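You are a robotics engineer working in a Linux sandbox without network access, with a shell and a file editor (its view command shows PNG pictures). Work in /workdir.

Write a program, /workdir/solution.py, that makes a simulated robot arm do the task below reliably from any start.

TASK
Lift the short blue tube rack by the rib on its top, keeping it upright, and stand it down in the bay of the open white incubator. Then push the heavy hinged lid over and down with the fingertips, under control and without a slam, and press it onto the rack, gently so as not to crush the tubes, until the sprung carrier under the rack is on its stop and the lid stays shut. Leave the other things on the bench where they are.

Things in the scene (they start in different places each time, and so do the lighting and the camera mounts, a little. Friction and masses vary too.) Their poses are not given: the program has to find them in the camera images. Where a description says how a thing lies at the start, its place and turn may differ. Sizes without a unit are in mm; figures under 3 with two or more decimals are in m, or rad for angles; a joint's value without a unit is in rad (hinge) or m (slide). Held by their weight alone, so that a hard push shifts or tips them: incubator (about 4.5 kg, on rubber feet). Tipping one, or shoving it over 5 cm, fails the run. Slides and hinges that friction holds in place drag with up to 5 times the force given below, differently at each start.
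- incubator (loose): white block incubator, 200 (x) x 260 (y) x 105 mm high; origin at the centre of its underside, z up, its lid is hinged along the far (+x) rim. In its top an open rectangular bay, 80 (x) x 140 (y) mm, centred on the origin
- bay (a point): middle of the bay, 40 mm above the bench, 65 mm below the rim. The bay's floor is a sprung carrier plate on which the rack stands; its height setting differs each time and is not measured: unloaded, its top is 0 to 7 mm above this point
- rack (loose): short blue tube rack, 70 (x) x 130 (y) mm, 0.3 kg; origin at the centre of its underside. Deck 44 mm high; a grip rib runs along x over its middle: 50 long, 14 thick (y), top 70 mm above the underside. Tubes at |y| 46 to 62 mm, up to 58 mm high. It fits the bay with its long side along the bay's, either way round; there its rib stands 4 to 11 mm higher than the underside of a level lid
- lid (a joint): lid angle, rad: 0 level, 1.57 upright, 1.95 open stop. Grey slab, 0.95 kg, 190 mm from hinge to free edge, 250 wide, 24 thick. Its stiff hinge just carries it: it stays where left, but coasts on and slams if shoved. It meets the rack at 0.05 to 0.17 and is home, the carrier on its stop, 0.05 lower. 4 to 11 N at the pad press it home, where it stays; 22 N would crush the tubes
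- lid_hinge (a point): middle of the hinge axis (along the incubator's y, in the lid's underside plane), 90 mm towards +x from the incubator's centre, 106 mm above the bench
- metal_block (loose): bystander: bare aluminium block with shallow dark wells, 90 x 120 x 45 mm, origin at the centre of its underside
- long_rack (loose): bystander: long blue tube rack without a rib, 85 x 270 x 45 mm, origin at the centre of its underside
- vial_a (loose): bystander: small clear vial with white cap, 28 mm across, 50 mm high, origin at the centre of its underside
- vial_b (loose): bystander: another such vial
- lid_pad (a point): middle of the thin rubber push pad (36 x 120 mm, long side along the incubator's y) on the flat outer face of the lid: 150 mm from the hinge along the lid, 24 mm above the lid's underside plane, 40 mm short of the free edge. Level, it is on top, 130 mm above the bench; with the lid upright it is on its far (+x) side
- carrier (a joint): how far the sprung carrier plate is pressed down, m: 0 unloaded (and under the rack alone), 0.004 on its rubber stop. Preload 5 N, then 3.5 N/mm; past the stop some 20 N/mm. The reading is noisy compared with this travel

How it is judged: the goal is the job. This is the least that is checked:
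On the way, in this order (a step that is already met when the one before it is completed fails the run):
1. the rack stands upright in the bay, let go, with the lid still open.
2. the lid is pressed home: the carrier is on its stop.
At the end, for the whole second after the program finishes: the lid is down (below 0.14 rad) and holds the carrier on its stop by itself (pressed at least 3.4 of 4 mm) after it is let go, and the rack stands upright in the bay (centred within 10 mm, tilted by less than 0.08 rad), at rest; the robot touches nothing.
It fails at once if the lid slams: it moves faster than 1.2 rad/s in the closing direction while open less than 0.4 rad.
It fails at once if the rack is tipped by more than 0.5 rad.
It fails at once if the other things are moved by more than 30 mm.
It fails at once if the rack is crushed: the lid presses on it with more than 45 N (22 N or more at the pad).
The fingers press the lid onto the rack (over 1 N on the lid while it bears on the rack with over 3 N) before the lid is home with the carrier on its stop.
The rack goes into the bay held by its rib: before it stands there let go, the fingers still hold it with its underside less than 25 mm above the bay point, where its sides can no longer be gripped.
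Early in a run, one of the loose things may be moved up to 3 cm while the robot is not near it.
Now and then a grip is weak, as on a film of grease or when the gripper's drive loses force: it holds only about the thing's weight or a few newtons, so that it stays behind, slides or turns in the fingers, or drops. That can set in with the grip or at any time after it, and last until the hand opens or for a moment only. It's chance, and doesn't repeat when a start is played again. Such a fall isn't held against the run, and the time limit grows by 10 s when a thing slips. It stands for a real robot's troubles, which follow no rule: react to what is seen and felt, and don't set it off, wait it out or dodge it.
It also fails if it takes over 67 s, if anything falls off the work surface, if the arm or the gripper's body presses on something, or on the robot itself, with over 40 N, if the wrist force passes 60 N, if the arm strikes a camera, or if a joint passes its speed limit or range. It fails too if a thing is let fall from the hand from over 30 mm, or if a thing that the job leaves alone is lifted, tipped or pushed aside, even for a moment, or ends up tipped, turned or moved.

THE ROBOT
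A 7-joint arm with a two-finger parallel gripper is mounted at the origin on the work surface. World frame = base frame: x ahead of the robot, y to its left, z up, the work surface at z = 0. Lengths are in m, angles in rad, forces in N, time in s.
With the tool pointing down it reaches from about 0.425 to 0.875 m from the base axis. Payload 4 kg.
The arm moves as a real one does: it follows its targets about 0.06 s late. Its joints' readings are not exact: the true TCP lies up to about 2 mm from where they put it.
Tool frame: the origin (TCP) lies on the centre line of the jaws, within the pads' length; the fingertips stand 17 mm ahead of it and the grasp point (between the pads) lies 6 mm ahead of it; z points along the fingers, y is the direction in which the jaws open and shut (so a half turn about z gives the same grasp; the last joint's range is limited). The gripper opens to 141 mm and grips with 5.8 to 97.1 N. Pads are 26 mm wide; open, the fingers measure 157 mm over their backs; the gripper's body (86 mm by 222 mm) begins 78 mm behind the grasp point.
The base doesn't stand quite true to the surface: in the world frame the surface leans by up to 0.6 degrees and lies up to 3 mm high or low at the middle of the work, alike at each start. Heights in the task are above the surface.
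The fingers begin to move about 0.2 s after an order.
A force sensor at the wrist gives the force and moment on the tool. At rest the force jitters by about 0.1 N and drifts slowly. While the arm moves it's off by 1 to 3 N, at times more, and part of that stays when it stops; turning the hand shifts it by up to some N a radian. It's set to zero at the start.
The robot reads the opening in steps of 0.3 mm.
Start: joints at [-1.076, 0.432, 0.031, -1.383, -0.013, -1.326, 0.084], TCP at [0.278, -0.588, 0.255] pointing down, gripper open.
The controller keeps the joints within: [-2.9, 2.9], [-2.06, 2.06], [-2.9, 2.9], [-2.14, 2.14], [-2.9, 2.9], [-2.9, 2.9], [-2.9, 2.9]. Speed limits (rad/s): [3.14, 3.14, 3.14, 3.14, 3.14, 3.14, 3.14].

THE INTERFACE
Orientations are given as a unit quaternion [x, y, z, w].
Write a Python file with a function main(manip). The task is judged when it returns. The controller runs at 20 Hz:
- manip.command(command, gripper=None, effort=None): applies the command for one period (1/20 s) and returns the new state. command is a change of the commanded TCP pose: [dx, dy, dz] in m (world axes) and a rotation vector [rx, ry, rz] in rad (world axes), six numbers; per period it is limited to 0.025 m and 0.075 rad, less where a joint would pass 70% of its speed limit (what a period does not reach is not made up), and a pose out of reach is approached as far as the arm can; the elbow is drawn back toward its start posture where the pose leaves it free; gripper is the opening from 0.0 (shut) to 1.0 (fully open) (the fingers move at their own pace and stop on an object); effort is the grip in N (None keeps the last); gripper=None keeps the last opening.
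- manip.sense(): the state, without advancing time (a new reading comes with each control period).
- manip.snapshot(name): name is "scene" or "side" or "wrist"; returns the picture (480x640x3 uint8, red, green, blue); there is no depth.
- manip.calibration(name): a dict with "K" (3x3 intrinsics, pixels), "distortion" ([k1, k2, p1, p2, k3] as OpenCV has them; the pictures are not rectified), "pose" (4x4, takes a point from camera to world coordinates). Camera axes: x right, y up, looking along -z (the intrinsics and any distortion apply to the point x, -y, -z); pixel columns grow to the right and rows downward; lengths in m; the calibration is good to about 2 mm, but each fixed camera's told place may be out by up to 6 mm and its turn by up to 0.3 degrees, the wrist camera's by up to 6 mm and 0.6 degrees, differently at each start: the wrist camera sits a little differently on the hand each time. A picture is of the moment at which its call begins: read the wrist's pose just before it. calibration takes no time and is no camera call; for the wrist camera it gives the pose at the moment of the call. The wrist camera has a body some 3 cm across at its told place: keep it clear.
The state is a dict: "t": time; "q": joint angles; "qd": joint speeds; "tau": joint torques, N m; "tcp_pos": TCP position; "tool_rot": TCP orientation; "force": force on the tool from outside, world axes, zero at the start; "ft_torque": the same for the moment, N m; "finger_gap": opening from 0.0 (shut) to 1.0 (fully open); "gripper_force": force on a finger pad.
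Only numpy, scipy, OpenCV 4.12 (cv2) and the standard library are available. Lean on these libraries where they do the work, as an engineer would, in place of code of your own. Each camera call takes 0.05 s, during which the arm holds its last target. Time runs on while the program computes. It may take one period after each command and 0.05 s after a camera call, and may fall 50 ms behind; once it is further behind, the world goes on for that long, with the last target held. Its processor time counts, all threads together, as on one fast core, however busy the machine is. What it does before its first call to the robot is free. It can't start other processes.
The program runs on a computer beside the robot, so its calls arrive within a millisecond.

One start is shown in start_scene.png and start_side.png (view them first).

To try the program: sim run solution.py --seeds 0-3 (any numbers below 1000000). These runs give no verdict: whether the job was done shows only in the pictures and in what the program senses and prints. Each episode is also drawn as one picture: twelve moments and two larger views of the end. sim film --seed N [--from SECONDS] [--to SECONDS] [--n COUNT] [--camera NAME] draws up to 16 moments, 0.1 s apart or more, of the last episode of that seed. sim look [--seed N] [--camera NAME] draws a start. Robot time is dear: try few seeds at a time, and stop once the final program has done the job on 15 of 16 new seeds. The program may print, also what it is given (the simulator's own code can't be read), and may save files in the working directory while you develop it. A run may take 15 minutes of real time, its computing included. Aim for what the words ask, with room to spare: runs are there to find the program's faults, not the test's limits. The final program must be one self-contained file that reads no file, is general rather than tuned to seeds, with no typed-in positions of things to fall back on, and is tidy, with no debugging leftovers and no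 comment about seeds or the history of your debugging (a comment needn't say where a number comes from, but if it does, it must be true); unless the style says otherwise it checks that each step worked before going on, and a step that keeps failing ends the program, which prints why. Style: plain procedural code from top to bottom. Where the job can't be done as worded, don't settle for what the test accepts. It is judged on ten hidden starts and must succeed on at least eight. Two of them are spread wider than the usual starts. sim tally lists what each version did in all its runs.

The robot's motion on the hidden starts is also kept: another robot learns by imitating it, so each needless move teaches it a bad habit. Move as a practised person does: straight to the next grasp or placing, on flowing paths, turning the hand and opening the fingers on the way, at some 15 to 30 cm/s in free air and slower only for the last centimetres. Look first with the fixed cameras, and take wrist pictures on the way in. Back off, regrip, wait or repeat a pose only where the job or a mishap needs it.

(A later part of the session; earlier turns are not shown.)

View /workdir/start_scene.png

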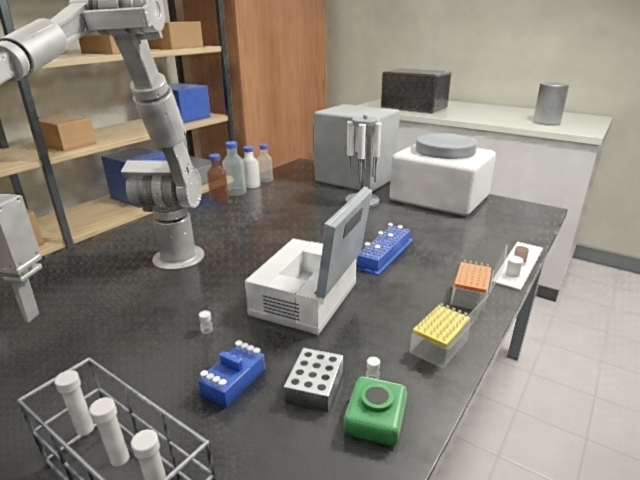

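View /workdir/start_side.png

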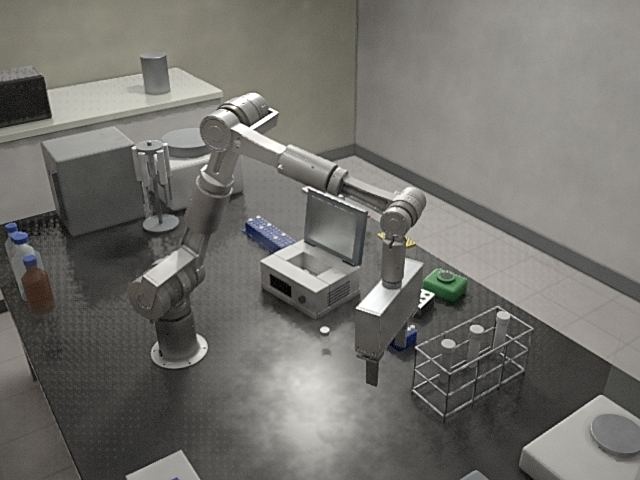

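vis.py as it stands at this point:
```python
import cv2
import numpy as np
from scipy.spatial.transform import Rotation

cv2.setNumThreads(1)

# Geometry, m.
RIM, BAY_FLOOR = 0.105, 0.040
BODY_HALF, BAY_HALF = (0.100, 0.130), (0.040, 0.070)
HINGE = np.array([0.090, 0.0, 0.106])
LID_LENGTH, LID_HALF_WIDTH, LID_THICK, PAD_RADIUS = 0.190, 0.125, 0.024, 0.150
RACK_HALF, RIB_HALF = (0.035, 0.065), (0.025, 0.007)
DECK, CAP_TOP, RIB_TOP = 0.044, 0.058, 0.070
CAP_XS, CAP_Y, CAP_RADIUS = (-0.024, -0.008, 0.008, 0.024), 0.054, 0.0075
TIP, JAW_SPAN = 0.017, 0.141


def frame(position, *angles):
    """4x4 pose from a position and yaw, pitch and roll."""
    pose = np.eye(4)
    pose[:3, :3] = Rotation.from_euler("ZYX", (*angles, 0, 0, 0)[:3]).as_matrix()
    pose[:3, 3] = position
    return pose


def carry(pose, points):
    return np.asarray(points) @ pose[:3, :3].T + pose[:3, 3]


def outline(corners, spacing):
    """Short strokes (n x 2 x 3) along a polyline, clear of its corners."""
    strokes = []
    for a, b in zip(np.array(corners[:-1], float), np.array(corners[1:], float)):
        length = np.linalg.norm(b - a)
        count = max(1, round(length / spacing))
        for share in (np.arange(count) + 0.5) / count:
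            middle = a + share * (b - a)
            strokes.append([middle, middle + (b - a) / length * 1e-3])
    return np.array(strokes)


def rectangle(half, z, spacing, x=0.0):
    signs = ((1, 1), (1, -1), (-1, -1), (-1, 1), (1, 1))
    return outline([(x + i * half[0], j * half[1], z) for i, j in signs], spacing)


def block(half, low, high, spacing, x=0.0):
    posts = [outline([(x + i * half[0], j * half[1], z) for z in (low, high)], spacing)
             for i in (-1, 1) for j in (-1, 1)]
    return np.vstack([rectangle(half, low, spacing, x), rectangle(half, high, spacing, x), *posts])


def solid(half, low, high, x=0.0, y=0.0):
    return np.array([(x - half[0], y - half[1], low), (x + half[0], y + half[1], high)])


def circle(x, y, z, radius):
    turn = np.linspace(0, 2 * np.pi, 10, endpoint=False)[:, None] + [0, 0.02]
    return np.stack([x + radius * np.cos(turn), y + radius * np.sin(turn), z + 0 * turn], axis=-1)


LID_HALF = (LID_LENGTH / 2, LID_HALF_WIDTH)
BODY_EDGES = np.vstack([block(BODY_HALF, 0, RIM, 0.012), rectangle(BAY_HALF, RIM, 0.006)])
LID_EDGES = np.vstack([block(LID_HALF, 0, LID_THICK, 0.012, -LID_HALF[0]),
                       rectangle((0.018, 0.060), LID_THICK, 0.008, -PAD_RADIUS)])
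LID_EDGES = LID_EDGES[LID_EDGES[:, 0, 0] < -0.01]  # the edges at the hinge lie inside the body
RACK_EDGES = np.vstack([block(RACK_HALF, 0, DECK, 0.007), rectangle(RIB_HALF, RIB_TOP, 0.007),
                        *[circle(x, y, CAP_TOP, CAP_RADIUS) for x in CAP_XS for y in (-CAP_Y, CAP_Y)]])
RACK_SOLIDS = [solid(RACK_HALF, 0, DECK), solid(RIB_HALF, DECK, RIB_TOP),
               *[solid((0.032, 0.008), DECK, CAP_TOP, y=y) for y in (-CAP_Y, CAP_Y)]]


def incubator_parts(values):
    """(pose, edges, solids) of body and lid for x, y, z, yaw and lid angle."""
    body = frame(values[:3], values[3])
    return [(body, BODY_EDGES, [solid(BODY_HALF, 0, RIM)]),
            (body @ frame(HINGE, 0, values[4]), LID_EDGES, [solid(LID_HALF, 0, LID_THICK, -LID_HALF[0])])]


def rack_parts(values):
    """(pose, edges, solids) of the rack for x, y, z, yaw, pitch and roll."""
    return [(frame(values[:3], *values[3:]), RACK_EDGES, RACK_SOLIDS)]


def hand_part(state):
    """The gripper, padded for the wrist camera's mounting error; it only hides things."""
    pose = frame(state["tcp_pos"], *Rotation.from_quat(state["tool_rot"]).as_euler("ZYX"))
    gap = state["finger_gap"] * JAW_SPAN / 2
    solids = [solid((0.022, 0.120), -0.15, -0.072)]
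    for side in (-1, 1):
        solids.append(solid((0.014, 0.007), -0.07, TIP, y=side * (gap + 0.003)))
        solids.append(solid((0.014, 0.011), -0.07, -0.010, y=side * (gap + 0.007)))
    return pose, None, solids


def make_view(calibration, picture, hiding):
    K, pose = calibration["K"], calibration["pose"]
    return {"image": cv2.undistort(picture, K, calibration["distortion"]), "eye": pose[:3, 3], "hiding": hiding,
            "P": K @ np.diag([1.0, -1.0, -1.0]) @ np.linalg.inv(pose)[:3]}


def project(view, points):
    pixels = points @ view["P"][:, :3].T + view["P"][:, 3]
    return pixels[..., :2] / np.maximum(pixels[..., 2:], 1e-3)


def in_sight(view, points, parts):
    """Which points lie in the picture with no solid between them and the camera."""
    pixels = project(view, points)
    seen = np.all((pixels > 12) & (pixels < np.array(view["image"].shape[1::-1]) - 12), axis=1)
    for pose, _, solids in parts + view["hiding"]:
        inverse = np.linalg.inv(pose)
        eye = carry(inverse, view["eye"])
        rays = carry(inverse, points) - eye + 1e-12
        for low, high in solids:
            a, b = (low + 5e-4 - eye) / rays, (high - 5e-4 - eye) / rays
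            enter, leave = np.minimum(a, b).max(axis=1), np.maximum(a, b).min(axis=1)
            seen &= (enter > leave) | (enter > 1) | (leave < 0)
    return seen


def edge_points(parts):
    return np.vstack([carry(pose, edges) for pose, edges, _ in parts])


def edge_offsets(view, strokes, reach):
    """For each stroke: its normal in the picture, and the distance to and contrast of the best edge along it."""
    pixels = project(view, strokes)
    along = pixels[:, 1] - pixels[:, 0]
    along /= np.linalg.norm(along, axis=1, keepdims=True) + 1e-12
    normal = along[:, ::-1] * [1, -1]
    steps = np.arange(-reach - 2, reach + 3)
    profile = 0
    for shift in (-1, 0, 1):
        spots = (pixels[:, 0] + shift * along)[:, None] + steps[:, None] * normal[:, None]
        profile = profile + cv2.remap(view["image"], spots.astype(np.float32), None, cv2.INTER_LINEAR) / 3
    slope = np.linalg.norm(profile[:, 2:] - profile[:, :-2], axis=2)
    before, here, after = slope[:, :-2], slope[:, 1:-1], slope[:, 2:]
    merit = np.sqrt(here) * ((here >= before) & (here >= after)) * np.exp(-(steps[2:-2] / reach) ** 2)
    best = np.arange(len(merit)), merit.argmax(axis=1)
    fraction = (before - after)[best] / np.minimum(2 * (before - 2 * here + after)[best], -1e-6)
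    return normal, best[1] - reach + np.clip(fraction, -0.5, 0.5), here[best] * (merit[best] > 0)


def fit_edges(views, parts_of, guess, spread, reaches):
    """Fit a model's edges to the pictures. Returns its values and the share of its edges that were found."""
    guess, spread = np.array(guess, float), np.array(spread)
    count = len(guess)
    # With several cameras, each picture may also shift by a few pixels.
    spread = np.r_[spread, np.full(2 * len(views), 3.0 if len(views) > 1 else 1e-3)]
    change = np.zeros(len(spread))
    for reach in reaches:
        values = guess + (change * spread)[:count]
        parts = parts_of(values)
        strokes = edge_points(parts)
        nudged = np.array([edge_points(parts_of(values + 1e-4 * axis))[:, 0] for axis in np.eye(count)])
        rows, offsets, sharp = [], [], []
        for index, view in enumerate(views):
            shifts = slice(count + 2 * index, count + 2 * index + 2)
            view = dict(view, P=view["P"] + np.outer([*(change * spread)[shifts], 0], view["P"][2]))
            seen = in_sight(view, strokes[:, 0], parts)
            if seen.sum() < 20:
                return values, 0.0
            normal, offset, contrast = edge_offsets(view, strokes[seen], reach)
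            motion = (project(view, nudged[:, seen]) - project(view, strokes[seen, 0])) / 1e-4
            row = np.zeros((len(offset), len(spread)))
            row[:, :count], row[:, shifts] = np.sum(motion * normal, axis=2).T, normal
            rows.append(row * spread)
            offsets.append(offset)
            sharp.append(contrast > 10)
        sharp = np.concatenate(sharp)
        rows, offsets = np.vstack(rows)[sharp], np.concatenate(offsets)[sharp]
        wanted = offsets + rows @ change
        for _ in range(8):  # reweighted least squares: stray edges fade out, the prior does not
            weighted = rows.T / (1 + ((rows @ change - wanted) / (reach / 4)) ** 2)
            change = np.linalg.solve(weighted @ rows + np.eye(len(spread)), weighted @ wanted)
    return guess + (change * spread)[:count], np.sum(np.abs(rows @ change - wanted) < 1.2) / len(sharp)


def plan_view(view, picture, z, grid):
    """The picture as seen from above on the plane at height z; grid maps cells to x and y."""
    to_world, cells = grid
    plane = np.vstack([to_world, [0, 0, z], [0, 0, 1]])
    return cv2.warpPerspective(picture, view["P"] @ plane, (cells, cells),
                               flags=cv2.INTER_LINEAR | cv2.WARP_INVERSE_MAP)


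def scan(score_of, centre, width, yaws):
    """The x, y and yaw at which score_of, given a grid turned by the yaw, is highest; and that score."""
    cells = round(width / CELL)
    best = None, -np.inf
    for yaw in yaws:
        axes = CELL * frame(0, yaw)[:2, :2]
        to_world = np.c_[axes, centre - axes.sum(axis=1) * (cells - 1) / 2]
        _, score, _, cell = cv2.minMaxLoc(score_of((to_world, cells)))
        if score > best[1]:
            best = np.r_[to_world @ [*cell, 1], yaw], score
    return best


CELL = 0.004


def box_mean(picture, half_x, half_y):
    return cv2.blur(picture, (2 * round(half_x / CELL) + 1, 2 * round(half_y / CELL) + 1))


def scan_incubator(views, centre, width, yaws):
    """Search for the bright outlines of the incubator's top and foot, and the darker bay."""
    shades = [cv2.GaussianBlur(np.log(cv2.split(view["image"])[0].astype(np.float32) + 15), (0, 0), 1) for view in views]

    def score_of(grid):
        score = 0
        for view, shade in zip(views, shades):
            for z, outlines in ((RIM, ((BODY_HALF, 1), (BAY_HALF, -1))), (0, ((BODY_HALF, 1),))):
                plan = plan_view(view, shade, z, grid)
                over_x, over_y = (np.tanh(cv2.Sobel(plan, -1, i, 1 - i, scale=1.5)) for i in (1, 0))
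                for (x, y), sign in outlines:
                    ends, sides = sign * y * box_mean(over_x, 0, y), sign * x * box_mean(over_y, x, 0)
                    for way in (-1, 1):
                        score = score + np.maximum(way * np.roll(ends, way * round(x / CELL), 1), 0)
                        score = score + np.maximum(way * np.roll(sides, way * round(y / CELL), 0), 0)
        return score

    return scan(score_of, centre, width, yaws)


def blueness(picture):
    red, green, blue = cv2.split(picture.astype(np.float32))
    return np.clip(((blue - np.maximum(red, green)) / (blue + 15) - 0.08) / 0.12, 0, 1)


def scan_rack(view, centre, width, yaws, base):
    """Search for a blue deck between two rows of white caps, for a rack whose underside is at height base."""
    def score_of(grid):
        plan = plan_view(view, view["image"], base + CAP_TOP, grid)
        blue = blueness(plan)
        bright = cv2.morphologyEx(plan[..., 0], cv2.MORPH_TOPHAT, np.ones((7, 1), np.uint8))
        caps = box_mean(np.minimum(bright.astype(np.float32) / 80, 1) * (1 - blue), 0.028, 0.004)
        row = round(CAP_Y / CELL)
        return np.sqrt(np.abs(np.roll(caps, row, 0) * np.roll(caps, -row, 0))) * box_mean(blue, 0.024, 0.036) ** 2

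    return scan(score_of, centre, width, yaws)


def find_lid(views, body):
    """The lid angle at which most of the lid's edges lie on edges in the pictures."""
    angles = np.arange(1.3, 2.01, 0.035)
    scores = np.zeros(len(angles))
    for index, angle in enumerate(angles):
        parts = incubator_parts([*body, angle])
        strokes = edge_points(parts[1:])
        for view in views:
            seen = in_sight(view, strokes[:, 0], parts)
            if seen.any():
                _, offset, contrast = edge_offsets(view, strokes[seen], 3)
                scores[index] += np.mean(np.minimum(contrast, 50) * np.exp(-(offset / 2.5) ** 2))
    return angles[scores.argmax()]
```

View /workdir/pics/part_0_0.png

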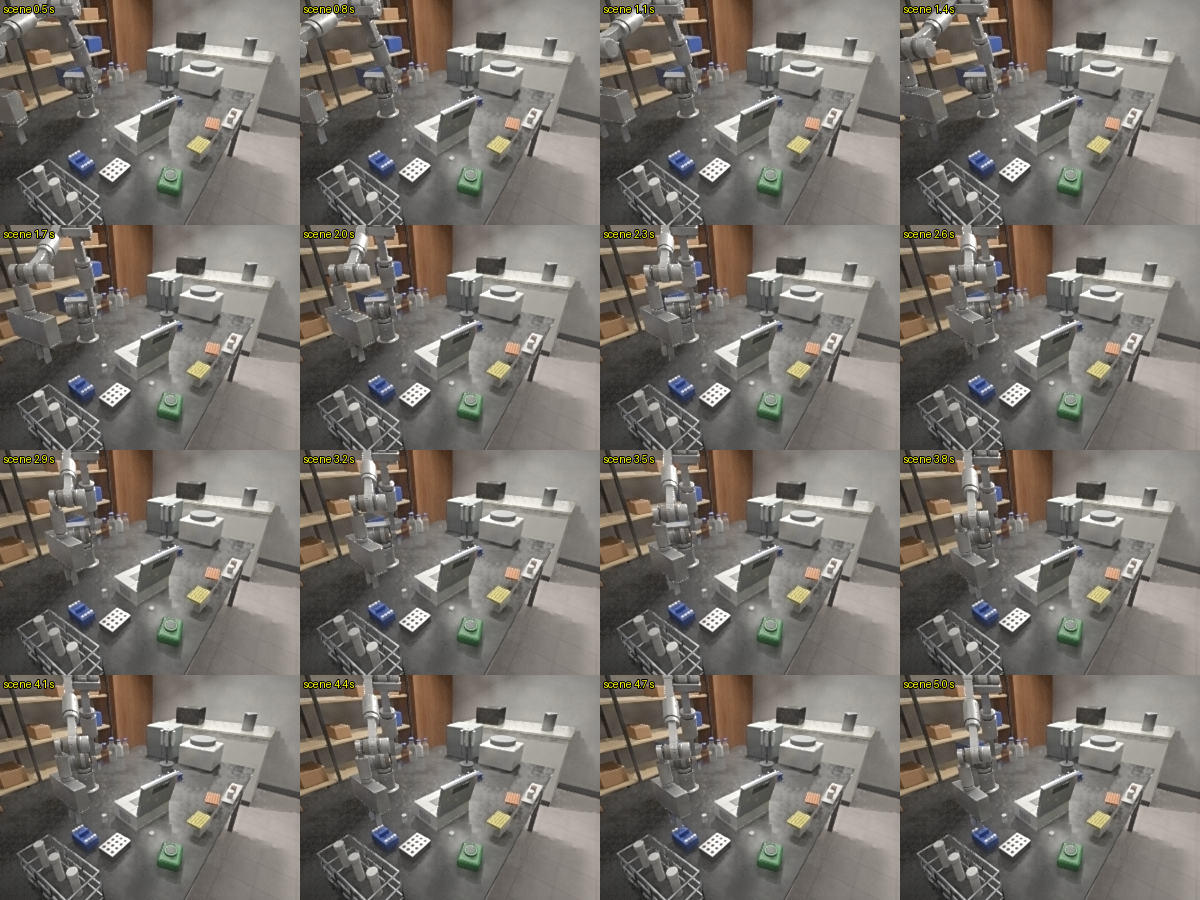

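```bash
cd /workdir; cat > solution.py <<'E'
"""Stand the short blue rack in the incubator's bay, then close the lid and press it home.

Things are found by a coarse search in plan view and then by fitting their known edges to the pictures.
A hand pose is (x, y, z, yaw, pitch, roll) of the point between the fingertips. With all angles zero the
fingers point down, open along y, and the wrist camera is on the +x side; a positive pitch leans the
wrist towards the camera's side. Lengths are in m, angles in rad, forces in N.
"""
from collections import deque

import cv2
import numpy as np
from scipy.spatial.transform import Rotation

cv2.setNumThreads(1)

# The incubator and the rack.
RIM, BAY_FLOOR, FLOOR_PLAY = 0.105, 0.040, 0.007
BODY_HALF, BAY_HALF = (0.100, 0.130), (0.040, 0.070)
HINGE = np.array([0.090, 0.0, 0.106])
LID_LENGTH, LID_THICK, PAD_RADIUS = 0.190, 0.024, 0.150
LID_HALF, PAD_HALF = (LID_LENGTH / 2, 0.125), (0.018, 0.060)
RACK_HALF, RIB_HALF = (0.035, 0.065), (0.025, 0.007)
DECK, CAP_TOP, RIB_TOP = 0.044, 0.058, 0.070
CAP_XS, CAP_Y, CAP_RADIUS = (-0.024, -0.008, 0.008, 0.024), 0.054, 0.0075

# The robot.
PERIOD = 0.05
TIP, TIP_HALF_WIDTH, JAW_SPAN = 0.017, 0.010, 0.141
SHOULDER, HAND_LENGTH = np.array([0.0, 0.0, 0.243]), 0.362
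WRIST_RANGE = (0.472, 0.915)  # shoulder to wrist: short of the elbow's limit and of a straight arm
TOOL_IN_HAND = np.array([[1, 0, 0, 0], [0, -1, 0, 0], [0, 0, -1, TIP], [0, 0, 0, 1.0]])

# The way the job is done.
FAST, NEAR, TURN_SPEED = 0.27, 0.08, 1.3
SMOOTHING = np.hanning(10)[1:-1] / np.hanning(10).sum()
OPENING, GRIP_FORCE = 0.046, 50.0
GRIP_HEIGHT = DECK + 0.007  # of the fingertips above the rack's underside
CARRY_HEIGHT = RIM + 0.035  # of the rack's underside
CAMERA_ROOM = 0.034  # from the wrist camera's centre to the lid
PRESS_FORCE, PRESS_LIMIT = 12.0, 18.0  # over the hinge's own drag; and in all
CELL = 0.004
GOOD_FIT = 0.62
TRIES = 4


# ---------------------------------------------------------------- geometry

def frame(values):
    """4x4 pose from x, y, z and, as far as given, yaw, pitch and roll."""
    pose = np.eye(4)
    pose[:3, :3] = Rotation.from_euler("ZYX", (*values[3:], 0, 0, 0)[:3]).as_matrix()
    pose[:3, 3] = values[:3]
    return pose


def values_of(pose):
    return np.r_[pose[:3, 3], Rotation.from_matrix(pose[:3, :3]).as_euler("ZYX")]


def transform(pose, points):
    return np.asarray(points) @ pose[:3, :3].T + pose[:3, 3]


def raised(values, height):
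    return values + np.array([0, 0, height, 0, 0, 0])


def facing(rack, yaw):
    """The rack looks the same after a half turn: of its two poses, the one nearer to this yaw."""
    if np.cos(rack[3] - yaw) >= 0:
        return rack
    return values_of(frame(rack) @ frame([0, 0, 0, np.pi]))


def lid_frame(incubator, angle):
    """The lid's frame: on the hinge, the free edge towards -x, z out of the face with the pad."""
    return frame(incubator[:4]) @ frame([*HINGE, 0, angle])


def outline(corners, spacing):
    """Short strokes (n x 2 x 3) along a polyline."""
    strokes = []
    for a, b in zip(np.array(corners[:-1], float), np.array(corners[1:], float)):
        length = np.linalg.norm(b - a)
        count = max(1, round(length / spacing))
        for share in (np.arange(count) + 0.5) / count:
            middle = a + share * (b - a)
            strokes.append([middle, middle + (b - a) / length * 1e-3])
    return np.array(strokes)


def rectangle(half, z, spacing, x=0.0):
    signs = ((1, 1), (1, -1), (-1, -1), (-1, 1), (1, 1))
    return outline([(x + i * half[0], j * half[1], z) for i, j in signs], spacing)


def block(half, height, spacing, x=0.0):
    posts = [outline([(x + i * half[0], j * half[1], z) for z in (0, height)], spacing)
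             for i in (-1, 1) for j in (-1, 1)]
    return np.vstack([rectangle(half, 0, spacing, x), rectangle(half, height, spacing, x), *posts])


def circle(x, y, z, radius):
    turn = np.linspace(0, 2 * np.pi, 10, endpoint=False)[:, None] + [0, 0.02]
    return np.stack([x + radius * np.cos(turn), y + radius * np.sin(turn), np.full_like(turn, z)], axis=-1)


def solid(half, low, high, x=0.0, y=0.0):
    return np.array([(x - half[0], y - half[1], low), (x + half[0], y + half[1], high)])


# A model is a list of parts: (pose, edges to look for, boxes that hide what is behind them).
BODY_EDGES = np.vstack([block(BODY_HALF, RIM, 0.012), rectangle(BAY_HALF, RIM, 0.006)])
LID_EDGES = np.vstack([block(LID_HALF, LID_THICK, 0.012, -LID_HALF[0]),
                       rectangle(PAD_HALF, LID_THICK, 0.008, -PAD_RADIUS)])
LID_EDGES = LID_EDGES[LID_EDGES[:, 0, 0] < -0.01]  # the lid shows no edge at the hinge
RACK_EDGES = np.vstack([block(RACK_HALF, DECK, 0.007), rectangle(RIB_HALF, RIB_TOP, 0.007),
                        *[circle(x, y, CAP_TOP, CAP_RADIUS) for x in CAP_XS for y in (-CAP_Y, CAP_Y)]])
RACK_SOLIDS = [solid(RACK_HALF, 0, DECK), solid(RIB_HALF, DECK, RIB_TOP),
               *[solid((0.032, 0.008), DECK, CAP_TOP, y=y) for y in (-CAP_Y, CAP_Y)]]


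def incubator_model(incubator):
    """Body and lid, for x, y, z, yaw and lid angle."""
    return [(frame(incubator[:4]), BODY_EDGES, [solid(BODY_HALF, 0, RIM)]),
            (lid_frame(incubator, incubator[4]), LID_EDGES, [solid(LID_HALF, 0, LID_THICK, -LID_HALF[0])])]


def rack_model(rack):
    return [(frame(rack), RACK_EDGES, RACK_SOLIDS)]


def hand_model(arm):
    """What the gripper hides from the wrist camera."""
    solids = [solid((0.022, 0.120), 0.089, 0.160)]
    for side in (-1, 1):
        solids.append(solid((0.014, 0.007), 0, 0.089, y=side * (gap(arm) / 2 + 0.003)))
        solids.append(solid((0.014, 0.011), 0.027, 0.089, y=side * (gap(arm) / 2 + 0.007)))
    return [(hand_frame(arm), None, solids)]


def edges_of(model):
    return np.vstack([transform(pose, edges) for pose, edges, _ in model])


# ---------------------------------------------------------------- seeing

def look(arm, name):
    """An undistorted picture with its projection matrix and the hand's pose at that moment."""
    arm["state"] = arm["manip"].sense()
    camera = arm["manip"].calibration(name)
    picture = arm["manip"].snapshot(name)
    return {"picture": cv2.undistort(picture, camera["K"], camera["distortion"]),
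            "P": camera["K"] @ np.diag([1.0, -1.0, -1.0]) @ np.linalg.inv(camera["pose"])[:3],
            "eye": camera["pose"][:3, 3], "hand": hand_frame(arm), "hiding": hand_model(arm)}


def project(view, points):
    pixels = points @ view["P"][:, :3].T + view["P"][:, 3]
    return pixels[..., :2] / np.maximum(pixels[..., 2:], 1e-3)


def in_sight(view, points, model):
    """Which points lie in the picture with no solid between them and the camera."""
    pixels = project(view, points)
    seen = np.all((pixels > 12) & (pixels < np.array(view["picture"].shape[1::-1]) - 12), axis=1)
    for pose, _, solids in model + view["hiding"]:
        inverse = np.linalg.inv(pose)
        eye = transform(inverse, view["eye"])
        rays = transform(inverse, points) - eye + 1e-12
        for low, high in solids:
            a, b = (low + 5e-4 - eye) / rays, (high - 5e-4 - eye) / rays
            enter, leave = np.minimum(a, b).max(axis=1), np.maximum(a, b).min(axis=1)
            seen &= (enter > leave) | (enter > 1) | (leave < 0)
    return seen


def edge_offsets(view, strokes, reach):
    """For each stroke: its normal in the picture, and the offset and contrast of the best edge along that."""
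    pixels = project(view, strokes)
    along = pixels[:, 1] - pixels[:, 0]
    along /= np.linalg.norm(along, axis=1, keepdims=True) + 1e-12
    normal = along[:, ::-1] * [1, -1]
    steps = np.arange(-reach - 2, reach + 3)
    spots = pixels[:, :1] + steps[:, None] * normal[:, None]
    profile = np.mean([cv2.remap(view["picture"], np.float32(spots + shift * along[:, None]), None, cv2.INTER_LINEAR)
                       for shift in (-1, 0, 1)], axis=0)
    slope = np.linalg.norm(profile[:, 2:] - profile[:, :-2], axis=2)
    before, here, after = slope[:, :-2], slope[:, 1:-1], slope[:, 2:]
    merit = np.sqrt(here) * ((here >= before) & (here >= after)) * np.exp(-(steps[2:-2] / reach) ** 2)
    best = np.arange(len(merit)), merit.argmax(axis=1)
    fraction = (before - after)[best] / np.minimum(2 * (before - 2 * here + after)[best], -1e-6)
    return normal, best[1] - reach + np.clip(fraction, -0.5, 0.5), here[best] * (merit[best] > 0)


def fit_edges(views, model_of, guess, spread, reaches=(8, 5, 3, 3)):
    """Fit a model's edges to the pictures. Returns its values and the share of its edges that were found."""
    guess, count = np.array(guess, float), len(guess)
    # Where several cameras must agree, each picture may also shift by a few pixels.
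    spread = np.r_[spread, np.full(2 * len(views), 3.0 if len(views) > 1 else 1e-3)]
    change = np.zeros(len(spread))
    for reach in reaches:
        values = guess + (change * spread)[:count]
        model = model_of(values)
        strokes = edges_of(model)
        nudged = np.array([edges_of(model_of(values + 1e-4 * axis))[:, 0] for axis in np.eye(count)])
        rows, offsets, sharp = [], [], []
        for index, view in enumerate(views):
            shift = slice(count + 2 * index, count + 2 * index + 2)
            view = dict(view, P=view["P"] + np.outer([*(change * spread)[shift], 0], view["P"][2]))
            seen = in_sight(view, strokes[:, 0], model)
            if seen.sum() < 30:
                return values, 0.0
            normal, offset, contrast = edge_offsets(view, strokes[seen], reach)
            motion = (project(view, nudged[:, seen]) - project(view, strokes[seen, 0])) / 1e-4
            row = np.zeros((len(offset), len(spread)))
            row[:, :count], row[:, shift] = np.sum(motion * normal, axis=2).T, normal
            rows.append(row * spread)
            offsets.append(offset)
            sharp.append(contrast > 10)
        sharp = np.concatenate(sharp)
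        rows = np.vstack(rows)[sharp]
        wanted = np.concatenate(offsets)[sharp] + rows @ change
        for _ in range(8):  # reweighted least squares: stray edges fade out, the prior does not
            weighted = rows.T / (1 + ((rows @ change - wanted) / (reach / 4)) ** 2)
            change = np.linalg.solve(weighted @ rows + np.eye(len(spread)), weighted @ wanted)
    return guess + (change * spread)[:count], np.sum(np.abs(rows @ change - wanted) < 1.3) / len(sharp)


def best_fit(views, model_of, guesses, spread):
    """The best fit from several guesses; a convincing one ends the search."""
    best = None, -1.0
    for guess in guesses:
        best = max(best, fit_edges(views, model_of, guess, spread), key=lambda fit: fit[1])
        if best[1] > 0.78:
            break
    return best


def plan_view(view, picture, z, grid):
    """The picture as seen from above on the plane at height z, resampled on the grid."""
    to_world, cells = grid
    plane = np.vstack([to_world, [0, 0, z], [0, 0, 1]])
    return cv2.warpPerspective(picture, view["P"] @ plane, (cells, cells),
                               flags=cv2.INTER_LINEAR | cv2.WARP_INVERSE_MAP)


def box_mean(plan, half_x, half_y):
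    return cv2.blur(plan, (2 * round(half_x / CELL) + 1, 2 * round(half_y / CELL) + 1))


def scan(score_of, centre, radius, size, yaws):
    """The x, y and yaw near centre at which a thing of this half size scores highest; and that score."""
    border = round(size / CELL) + 3
    cells = 2 * (round(radius / CELL) + border) + 1
    best = None, -np.inf
    for yaw in yaws:
        axes = CELL * frame([0, 0, 0, yaw])[:2, :2]
        to_world = np.c_[axes, centre[:2] - axes.sum(axis=1) * (cells - 1) / 2]
        _, score, _, cell = cv2.minMaxLoc(score_of((to_world, cells))[border:-border, border:-border])
        if score > best[1]:
            best = np.r_[to_world @ [cell[0] + border, cell[1] + border, 1], yaw], score
    return best


def scan_incubator(views, centre, radius, yaws):
    """Search for the bright outlines of the incubator's top and foot, and for the darker bay."""
    shades = [cv2.GaussianBlur(np.log(np.float32(view["picture"][..., 0]) + 15), (0, 0), 1) for view in views]

    def score_of(grid):
        score = 0
        for view, shade in zip(views, shades):
            for z, outlines in ((RIM, ((BODY_HALF, 1), (BAY_HALF, -1))), (0, ((BODY_HALF, 1),))):
                plan = plan_view(view, shade, z, grid)
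                over_x, over_y = (np.tanh(cv2.Sobel(plan, -1, i, 1 - i, scale=1.5)) for i in (1, 0))
                for (x, y), sign in outlines:
                    ends, sides = sign * y * box_mean(over_x, 0, y), sign * x * box_mean(over_y, x, 0)
                    for way in (-1, 1):
                        score = score + np.maximum(way * np.roll(ends, way * round(x / CELL), 1), 0)
                        score = score + np.maximum(way * np.roll(sides, way * round(y / CELL), 0), 0)
        return score

    (x, y, yaw), _ = scan(score_of, centre, radius, BODY_HALF[1], yaws)
    return [x, y, 0.0, yaw]


def scan_rack(view, centre, radius, yaws, base):
    """Search for a blue deck between two rows of white caps, the underside being at height base."""
    def score_of(grid):
        plan = plan_view(view, view["picture"], base + CAP_TOP, grid)
        red, green, blue = cv2.split(np.float32(plan))
        deck = np.clip(((blue - np.maximum(red, green)) / (blue + 15) - 0.08) / 0.12, 0, 1)
        bright = cv2.morphologyEx(red, cv2.MORPH_TOPHAT, np.ones((7, 1), np.uint8))
        caps = box_mean(np.minimum(bright / 80, 1) * (1 - deck), 0.028, 0.004)
        row = round(CAP_Y / CELL)
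        return np.sqrt(np.abs(np.roll(caps, row, 0) * np.roll(caps, -row, 0))) * box_mean(deck, 0.024, 0.036) ** 2

    (x, y, yaw), score = scan(score_of, centre, radius, RACK_HALF[1], yaws)
    return np.array([x, y, base, yaw, 0, 0]), score


def scan_lid(views, body, angles):
    """The one of these angles at which the lid's edges lie best on edges in the pictures."""
    scores = np.zeros(len(angles))
    for index, angle in enumerate(angles):
        model = incubator_model([*body, angle])
        strokes = edges_of(model[1:])
        for view in views:
            seen = in_sight(view, strokes[:, 0], model)
            if seen.any():
                _, offset, contrast = edge_offsets(view, strokes[seen], 3)
                scores[index] += np.mean(np.minimum(contrast, 50) * np.exp(-(offset / 2.5) ** 2))
    return angles[scores.argmax()]


def find_incubator(views, centre, radius, yaws):
    """The open incubator's x, y, z, yaw and lid angle from the fixed cameras, or None."""
    body = scan_incubator(views, centre, radius, yaws)
    guess = [*body, scan_lid(views, body, np.arange(1.4, 2.0, 0.04))]
    incubator, share = fit_edges(views, incubator_model, guess, [0.01, 0.01, 0.002, 0.05, 0.05], (6, 4, 3))
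    return incubator if share > GOOD_FIT else None


def refine_incubator(view, incubator):
    """The incubator as a wrist picture shows it, or None."""
    body = scan_incubator([view], incubator, 0.024, incubator[3] + np.array([-0.03, 0, 0.03]))
    guesses = [[*body, incubator[4]], incubator]
    guesses += [incubator + [x, y, 0, 0, 0] for x in (-0.007, 0.007) for y in (-0.007, 0.007)]
    found, share = best_fit([view], incubator_model, guesses, [0.01, 0.01, 0.004, 0.03, 0.002])
    return found if share > GOOD_FIT else None


def refine_rack(view, rack, tilt=0.01):
    """The rack, expected near this pose, as a wrist picture shows it, or None."""
    spotted, score = scan_rack(view, rack, 0.048, rack[3] + np.arange(-0.24, 0.25, 0.08), rack[2])
    if score < 0.1:
        return None
    guesses = [spotted, rack] + [spotted + [0, 0, z, 0, pitch, 0] for z in (0, -0.01) for pitch in (0.15, -0.15, 0)]
    found, share = best_fit([view], rack_model, guesses, [0.01, 0.01, 0.005, 0.1, tilt, tilt])
    return found if share > GOOD_FIT else None


def find_rack(views, centre, radius, bases):
    """The rack, standing at one of these heights, from the view that shows it best; or None."""
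    best = None, GOOD_FIT
    for view in views:
        for base in bases:
            spotted, score = scan_rack(view, centre, radius, np.arange(0, np.pi, 0.1), base)
            if score > 0.25:
                fit = fit_edges([view], rack_model, spotted, [0.01, 0.01, 1e-4, 0.1, 1e-3, 1e-3], (5, 3, 3))
                best = max(best, fit, key=lambda fit: fit[1])
    return best[0]


# ---------------------------------------------------------------- moving

def make_arm(manip):
    """The arm's record: its last reading, the recent goals that are blended, and the poses last ordered."""
    arm = {"manip": manip, "state": manip.sense(), "opening": JAW_SPAN}
    hand = hand_frame(arm)
    arm["camera"] = transform(np.linalg.inv(hand), manip.calibration("wrist")["pose"][:3, 3])
    arm["goals"] = deque([values_of(hand)] * len(SMOOTHING), len(SMOOTHING))
    arm["ordered"] = deque([values_of(hand)] * 2, 2)
    return arm


def tool_frame(arm):
    pose = frame(arm["state"]["tcp_pos"])
    pose[:3, :3] = Rotation.from_quat(arm["state"]["tool_rot"]).as_matrix()
    return pose


def hand_frame(arm):
    return tool_frame(arm) @ np.linalg.inv(TOOL_IN_HAND)


def gap(arm):
    return arm["state"]["finger_gap"] * JAW_SPAN


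def force(arm):
    return np.array(arm["state"]["force"])


def holding(arm):
    return abs(gap(arm) - 2 * RIB_HALF[1]) < 0.004


def within_reach(goal):
    """The goal, pitched as little as is needed to keep the wrist within the elbow's range."""
    leans = np.linspace(-0.5, 0.5, 201)
    angles = np.tile(goal[3:], (len(leans), 1)) + np.outer(leans, [0, 1, 0])
    wrists = goal[:3] + Rotation.from_euler("ZYX", angles).apply([0, 0, HAND_LENGTH])
    spans = np.linalg.norm(wrists - SHOULDER, axis=1)
    cost = np.abs(spans - np.clip(spans, *WRIST_RANGE)) + 0.05 * np.abs(leans)
    return np.r_[goal[:3], angles[cost.argmin()]]


def difference(to, start):
    return np.r_[to[:3, 3] - start[:3, 3], Rotation.from_matrix(to[:3, :3] @ start[:3, :3].T).as_rotvec()]


def step(arm, goal, gain=0.15):
    """One period towards the goal. Blending the recent goals rounds corners, starts and stops."""
    arm["goals"].append(np.array(goal))
    pose = within_reach(SMOOTHING @ np.array(arm["goals"]))
    older, last = arm["ordered"]
    command = difference(frame(pose) @ TOOL_IN_HAND, frame(last) @ TOOL_IN_HAND)
    drift = difference(frame(last) @ TOOL_IN_HAND, tool_frame(arm))
    drift -= 1.2 * difference(frame(last) @ TOOL_IN_HAND, frame(older) @ TOOL_IN_HAND)
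    arm["state"] = arm["manip"].command(command + gain * drift, arm["opening"] / JAW_SPAN, GRIP_FORCE)
    arm["ordered"].append(pose)


def halt(arm):
    arm["goals"].extend([SMOOTHING @ np.array(arm["goals"])] * len(SMOOTHING))


def glide(arm, goal, speed, stop=None):
    """Head straight for the goal and flow on into the next move. False if stop() ended it."""
    start = arm["goals"][-1]
    way = goal - start
    way[3] = (way[3] + np.pi) % (2 * np.pi) - np.pi
    duration = max(np.linalg.norm(way[:3]) / speed, np.linalg.norm(way[3:]) / TURN_SPEED)
    count = max(1, round(duration / PERIOD))
    for index in range(1, count + 1):
        step(arm, start + way * index / count)
        if stop and stop():
            return False
    return True


def finish(arm, stop=None, periods=len(SMOOTHING)):
    """Let the hand run out to its last goal. False if stop() ended it."""
    for _ in range(periods):
        step(arm, arm["goals"][-1])
        if stop and stop():
            return False
    return True


def rise(arm, height):
    """Go straight up from where the hand is now, until the fingertips are at this height."""
    halt(arm)
    glide(arm, raised(arm["goals"][-1], max(height - arm["goals"][-1][2], 0)), FAST)


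def let_go(arm):
    arm["opening"] = OPENING
    finish(arm, lambda: gap(arm) > 2 * RIB_HALF[1] + 0.008, 20)


# ---------------------------------------------------------------- the job

def camera_room(arm, incubator, hand):
    """How far the wrist camera is in front of the open lid with the hand at this pose."""
    return -transform(np.linalg.inv(lid_frame(incubator, incubator[4])) @ frame(hand), arm["camera"])[2]


def choose_grip(arm, incubator):
    """The hand's pose on the rack: over the rib, leaning away from the lid if the camera needs the room."""
    bay = frame(incubator[:4]) @ frame([0, 0, BAY_FLOOR])
    for lean in np.arange(0, -0.25, -0.01):
        grip = frame([0, 0, GRIP_HEIGHT, 0, lean])
        hand = values_of(bay @ grip)
        if camera_room(arm, incubator, hand) > CAMERA_ROOM or within_reach(hand)[4] > hand[4] + 1e-3:
            break
    return grip


def grasp_rack(arm, rack, grip):
    """Come down over the rack, aiming by wrist pictures, and start to shut the fingers on its rib."""
    rack = facing(rack, np.arctan2(rack[1], rack[0]))
    base = rack[2]
    arm["opening"] = OPENING
    above = raised(values_of(frame(rack) @ grip), 0.15)
    glide(arm, above, FAST)
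    glide(arm, raised(above, -0.06), 0.18)
    # The last picture is taken with the fingertips just over the rib, and again if the rack is on the move.
    for picture in range(12):
        found = refine_rack(look(arm, "wrist"), rack)
        if found is None:
            return None
        shift, rack = np.linalg.norm(found[:2] - rack[:2]), found
        rack[2] = np.clip(rack[2], base - 0.003, base + 0.003)
        if np.abs(rack[4:]).max() < 0.06:
            rack[4:] = 0
        hand = values_of(frame(rack) @ grip)
        if picture > 0 and shift < 0.005:
            break
        glide(arm, raised(hand, 0.035), 0.15)
        finish(arm, periods=1 if picture == 0 else 6)
    free = force(arm)

    def blocked():
        return force(arm)[2] - free[2] > 7

    if not (glide(arm, hand, NEAR, blocked) and finish(arm, blocked, 4)):
        return None
    arm["opening"] = 0.0
    return rack if finish(arm, blocked, 4) else None


def carry_rack(arm, incubator, grip):
    """Lift the rack and bring it in from the side, past the lid, to over the bay. False if it is lost."""
    def lost():
        return not holding(arm)

    def over(y, height):
        return values_of(frame(incubator[:4]) @ frame([0, y, height]) @ grip)

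    hand = arm["goals"][-1]
    _, y, _ = transform(np.linalg.inv(frame(incubator[:4])), hand[:3])
    clear = 0.25
    lift = CARRY_HEIGHT if abs(y) < clear + 0.05 else 0.09
    way = [raised(hand, max(lift + GRIP_HEIGHT - hand[2], 0.02))]
    if abs(y) > clear:
        way.append(over(np.sign(y) * clear, CARRY_HEIGHT))
    way.append(over(0, CARRY_HEIGHT))
    return (glide(arm, raised(hand, 0.01), NEAR, lost)
            and all(glide(arm, goal, 0.24, lost) for goal in way))


def aim_at_bay(arm, incubator, grip):
    """The incubator and the hand's true pose on the rack, or None. Both come from one wrist picture,
    so that the camera's mounting error drops out."""
    for _ in range(2):
        view = look(arm, "wrist")
        rack = refine_rack(view, values_of(view["hand"] @ np.linalg.inv(grip)), tilt=0.05)
        if rack is not None:
            found = refine_incubator(dict(view, hiding=view["hiding"] + rack_model(rack)), incubator)
            if found is not None:
                return found, np.linalg.inv(frame(rack)) @ view["hand"]
        finish(arm)
    return None


def set_down(arm, hand, play):
    """Lower the rack until it is felt to stand, within play of the hand's given pose. False if it does not."""
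    free = force(arm)
    if not glide(arm, raised(hand, play + 0.001), NEAR, lambda: force(arm)[2] - free[2] > 8 or not holding(arm)):
        return False
    lifts = deque([free[2]], 12)

    def stands():
        lifts.append(force(arm)[2])
        return lifts[-1] - np.median(lifts) > 3.5 or not holding(arm)

    touched = not glide(arm, raised(hand, -play - 0.006), 0.016, stands)
    halt(arm)
    return touched and hand_frame(arm)[2, 3] < hand[2] + play + 0.012


def seat_rack(arm, incubator, grip):
    """Lower the rack into the bay. False if it catches on the rim or is lost."""
    bay = frame(incubator[:4]) @ frame([0, 0, BAY_FLOOR + FLOOR_PLAY / 2])
    hand = values_of(bay @ grip)
    at_rim = raised(hand, RIM + 0.012 - BAY_FLOOR)
    if arm["goals"][-1][2] > at_rim[2] - 0.02:
        if not glide(arm, at_rim, NEAR, lambda: not holding(arm)):
            return False
    return set_down(arm, hand, FLOOR_PLAY / 2 + 0.002)


def in_bay(rack, incubator):
    x, y, z, yaw, pitch, roll = values_of(np.linalg.inv(frame(incubator[:4])) @ frame(rack))
    return max(abs(x), abs(y)) < 0.009 and z < BAY_FLOOR + 0.018 and np.hypot(pitch, roll) < 0.08


def load_rack(arm, incubator, rack):
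    """One try at taking the rack to the bay. Returns the incubator's pose and what went wrong, if anything."""
    grip = choose_grip(arm, incubator)
    rack = grasp_rack(arm, rack, grip)
    if rack is None:
        return incubator, "could not get the fingers round the rib"
    # While the fingers shut, see whether the incubator is still where it was.
    if not in_bay(rack, incubator):
        views = [look(arm, "scene"), look(arm, "side")]
        found = find_incubator(views, incubator, 0.048, incubator[3] + np.arange(-0.18, 0.19, 0.06))
        incubator = incubator if found is None else found
    finish(arm, lambda: arm["state"]["gripper_force"] > GRIP_FORCE / 2, 12)
    if not holding(arm):
        return incubator, "the fingers did not shut on the rib"
    picked_at = arm["goals"][-1]

    if not in_bay(rack, incubator) and not carry_rack(arm, incubator, grip):
        return incubator, "the rack slipped out of the fingers"
    for _ in range(TRIES):
        aim = aim_at_bay(arm, incubator, grip)
        if aim is None:
            break
        incubator, grip = aim
        if seat_rack(arm, incubator, grip):
            return incubator, None
        if not holding(arm):
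            break
        rise(arm, CARRY_HEIGHT + GRIP_HEIGHT)
    return incubator, "the rack did not go into the bay"


def leave_rack(arm, incubator):
    """Let go and rise, checking on the way that the rack stands in the bay."""
    let_go(arm)
    glide(arm, raised(arm["goals"][-1], 0.03), 0.15)
    glide(arm, raised(arm["goals"][-1], 0.07), FAST)
    expected = values_of(frame(incubator[:4]) @ frame([0, 0, BAY_FLOOR + FLOOR_PLAY / 2]))
    rack = refine_rack(look(arm, "wrist"), expected, tilt=0.05)
    return rack is not None and in_bay(rack, incubator)


def on_pad(incubator, angle):
    """The hand's pose with the fingertips on the pad of the lid at this angle."""
    pitch = np.interp(angle, [0.45, 1.6], [0.1, 0.4])
    hand = within_reach(np.r_[transform(lid_frame(incubator, angle), [-PAD_RADIUS, 0, LID_THICK]), incubator[3], pitch, 0])
    corner = TIP_HALF_WIDTH * abs(np.sin(angle - hand[4]))
    hand[:3] += corner * lid_frame(incubator, angle)[:3, 2]
    return hand


def reach_behind_lid(arm, incubator):
    """Pass over the lid's free edge, shutting the fingers, and come down behind the pad."""
    arm["opening"] = 0.0
    lid, behind = lid_frame(incubator, incubator[4]), on_pad(incubator, incubator[4] + 0.2)
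    edge = transform(lid, [-LID_LENGTH, 0, LID_THICK / 2])
    outward = frame(incubator[:4])[:3, 0]
    for distance, pitch in ((-0.035, behind[4] / 2), (0.05, behind[4])):
        glide(arm, np.r_[edge + distance * outward + [0, 0, 0.03], incubator[3], pitch, 0], FAST)
    glide(arm, behind, 0.18)
    return incubator[4] + 0.2


def close_lid(arm, incubator, angle):
    """Swing the lid down from this angle and press it home. Returns what went wrong, if anything."""
    free, first = force(arm), angle
    while angle > 0.25:
        angle -= PERIOD * min(np.interp(first - angle, [0.3, 0.5], [0.55, 1.0]),
                              np.interp(angle, [0.3, 0.55, 0.9], [0.25, 0.55, 1.0]))
        step(arm, on_pad(incubator, angle))
        if np.linalg.norm(force(arm) - free) > 30:
            return "the lid does not give way"
    drags = []
    while angle > -0.12:
        push = (force(arm) - free) @ lid_frame(incubator, angle)[:3, 2]
        if len(drags) < 8:
            drags.append(push)
        drag = np.median(drags)
        if push - drag > PRESS_FORCE or push > PRESS_LIMIT:
            halt(arm)
            return None
        angle -= PERIOD * np.interp(push - drag, [2, 7], [0.2, 0.05])
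        step(arm, on_pad(incubator, angle), gain=0)
    return "the lid did not come to bear on the rack"


def lid_is_down(arm, incubator):
    """Lift the fingers off the lid and check that it stays down."""
    glide(arm, raised(arm["goals"][-1], 0.01), NEAR)
    glide(arm, raised(arm["goals"][-1], 0.06), 0.2)
    finish(arm)
    views = [look(arm, "wrist")]
    guesses = [[*incubator[:4], angle] for angle in (0.06, 0.0, 0.12, 0.2, 0.3)]
    found, _ = best_fit(views, incubator_model, guesses, [0.003, 0.003, 0.002, 0.01, 0.05])
    return found[4] < 0.16


def main(manip):
    arm = make_arm(manip)
    bench = np.array([0.55, 0.0])  # the middle of the arm's working area, around which the search is made
    views = [look(arm, "scene"), look(arm, "side")]
    incubator = find_incubator(views, bench, 0.3, np.arange(-0.72, 0.73, 0.06))
    rack = find_rack(views[:1], bench, 0.52, [0.0])
    if incubator is None or rack is None:
        print("Stopped: not found")
        return

    incubator, trouble = load_rack(arm, incubator, rack)
    if trouble or not leave_rack(arm, incubator):
        print("Stopped:", trouble)
        return
    trouble = close_lid(arm, incubator, reach_behind_lid(arm, incubator))
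    print(trouble, lid_is_down(arm, incubator))
E
cat > hook.py <<'E'

# ---- development wrapper
import pickle as _pk, time as _tm, hashlib as _h
np.set_printoptions(precision=4,suppress=True,linewidth=200)
_LOG=[];_SH=[];_EV=[];_M=[None]
def _wrap(name,show=True):
    f=globals()[name]
    def g(*a,**k):
        t=_M[0].sense()['t']; r=f(*a,**k); _EV.append((name,t,_M[0].sense()['t'],len(_SH),r))
        if show:
            o=r
            if name=='aim_at_bay' and r is not None: o=(r[0],values_of(r[1]))
            if name=='choose_grip': o=values_of(r)[4]
            print(f"{t:5.2f}-{_M[0].sense()['t']:5.2f} {name}",o)
        return r
    globals()[name]=g
for _n in 'find_incubator find_rack best_fit choose_grip grasp_rack carry_rack aim_at_bay set_down leave_rack close_lid lid_is_down'.split():
    if _n in globals(): _wrap(_n)
_look=look
def look(arm,name):
    v=_look(arm,name);_SH.append((name,arm['state']['t'],v));return v
_step=step
def step(arm,*a,**k):
    _inject(arm);_step(arm,*a,**k);_LOG.append((arm['state'],arm['ordered'][-1]))
def _inject(arm): pass
_main=main
def main(manip):
    _M[0]=manip
    tag=_h.md5(manip.calibration('scene')['pose'].tobytes()).hexdigest()[:5];print('tag',tag)
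    try:_main(manip)
    finally:_pk.dump((_LOG,_SH,_EV),open(f'/workdir/data/r_{tag}.pkl','wb'))
E
cat solution.py hook.py > dev.py; sim run dev.py --seeds 0-1
```

```text
seed 0: ran (15.47 s, 0.23 s of it while the program computed)
  peaks (forces smoothed over 0.04 s; joint_speed as a share of its limit): {'wrist_N': 15.88, 'joint_speed': 0.67}
  printed:
    tag 83c83
     0.10- 0.23 find_incubator [ 0.5329 -0.0131  0.0001 -0.1967  1.8038]
     0.23- 0.33 find_rack [ 0.4112 -0.3746  0.      1.4845 -0.      0.0004]
     0.33- 0.33 choose_grip 0.0
     1.68- 1.68 best_fit (array([ 0.4248, -0.3732,  0.0017, -1.6417,  0.022 ,  0.0077]), np.float64(0.8693181818181818))
     2.12- 2.12 best_fit (array([ 0.4238, -0.3746,  0.0021, -1.6417,  0.0074,  0.0055]), np.float64(0.8368794326241135))
     0.33- 2.98 grasp_rack [ 0.4238 -0.3746  0.0021 -1.6417  0.      0.    ]
     3.08- 3.08 find_incubator [ 0.5317 -0.0149  0.0002 -0.1958  1.8046]
     3.27- 5.83 carry_rack True
     5.88- 5.88 best_fit (array([ 0.5159, -0.0708,  0.1334, -0.1975,  0.0159,  0.0107]), np.float64(0.6587301587301587))
     5.88- 5.88 best_fit (array([ 0.5288, -0.0197,  0.0037, -0.1877,  1.8044]), np.float64(0.8552631578947368))
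     5.83- 5.88 aim_at_bay (array([ 0.5288, -0.0197,  0.0037, -0.1877,  1.8044]), array([ 0.003 ,  0.0029,  0.0579, -0.0023, -0.0154, -0.0096]))
     5.97- 7.17 set_down True
     7.97- 7.97 best_fit (array([ 0.5247, -0.018 ,  0.0478, -0.1896, -0.0093,  0.0081]), np.float64(0.8769230769230769))
     7.17- 7.97 leave_rack True
     9.38-13.28 close_lid None
    14.18-14.18 best_fit (array([ 0.5276, -0.0189,  0.0003, -0.1886,  0.0681]), np.float64(0.7654320987654321))
    13.28-14.18 lid_is_down True
    None True
seed 1: ran (8.37 s, 0.22 s of it while the program computed)
  peaks (forces smoothed over 0.04 s; joint_speed as a share of its limit): {'wrist_N': 7.24, 'joint_speed': 0.31}
  printed:
    tag 144fa
     0.10- 0.23 find_incubator [ 0.4133  0.1268 -0.0015  0.1795  1.6798]
     0.23- 0.32 find_rack [ 0.4616 -0.3953 -0.      0.3755  0.0001  0.    ]
     0.32- 0.32 choose_grip -0.020000000000000018
     1.87- 1.87 best_fit (array([ 0.4546, -0.3933, -0.0009,  0.3756,  0.0216,  0.0027]), np.float64(0.8597560975609756))
     2.37- 2.37 best_fit (array([ 0.4554, -0.3932,  0.0009,  0.3734,  0.0193,  0.0043]), np.float64(0.875))
     0.32- 3.17 grasp_rack [ 0.4554 -0.3932  0.0009  0.3734  0.      0.    ]
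     3.27- 3.27 find_incubator [ 0.4131  0.1276 -0.0015  0.18    1.6799]
     3.47- 6.17 carry_rack True
     6.22- 6.22 best_fit (array([ 0.4315,  0.0772,  0.139 ,  0.1948,  0.025 , -0.0154]), np.float64(0.5714285714285714))
     6.67- 6.67 best_fit (array([ 0.4111,  0.1281,  0.1404,  0.2078, -0.0417, -0.0464]), np.float64(0.3153846153846154))
     6.17- 7.07 aim_at_bay None
    Stopped: the rack did not go into the bay
seed 0 drawn, picture: /workdir/pics/film_15_0.png
seed 1 drawn, picture: /workdir/pics/film_15_1.png
2 run
```

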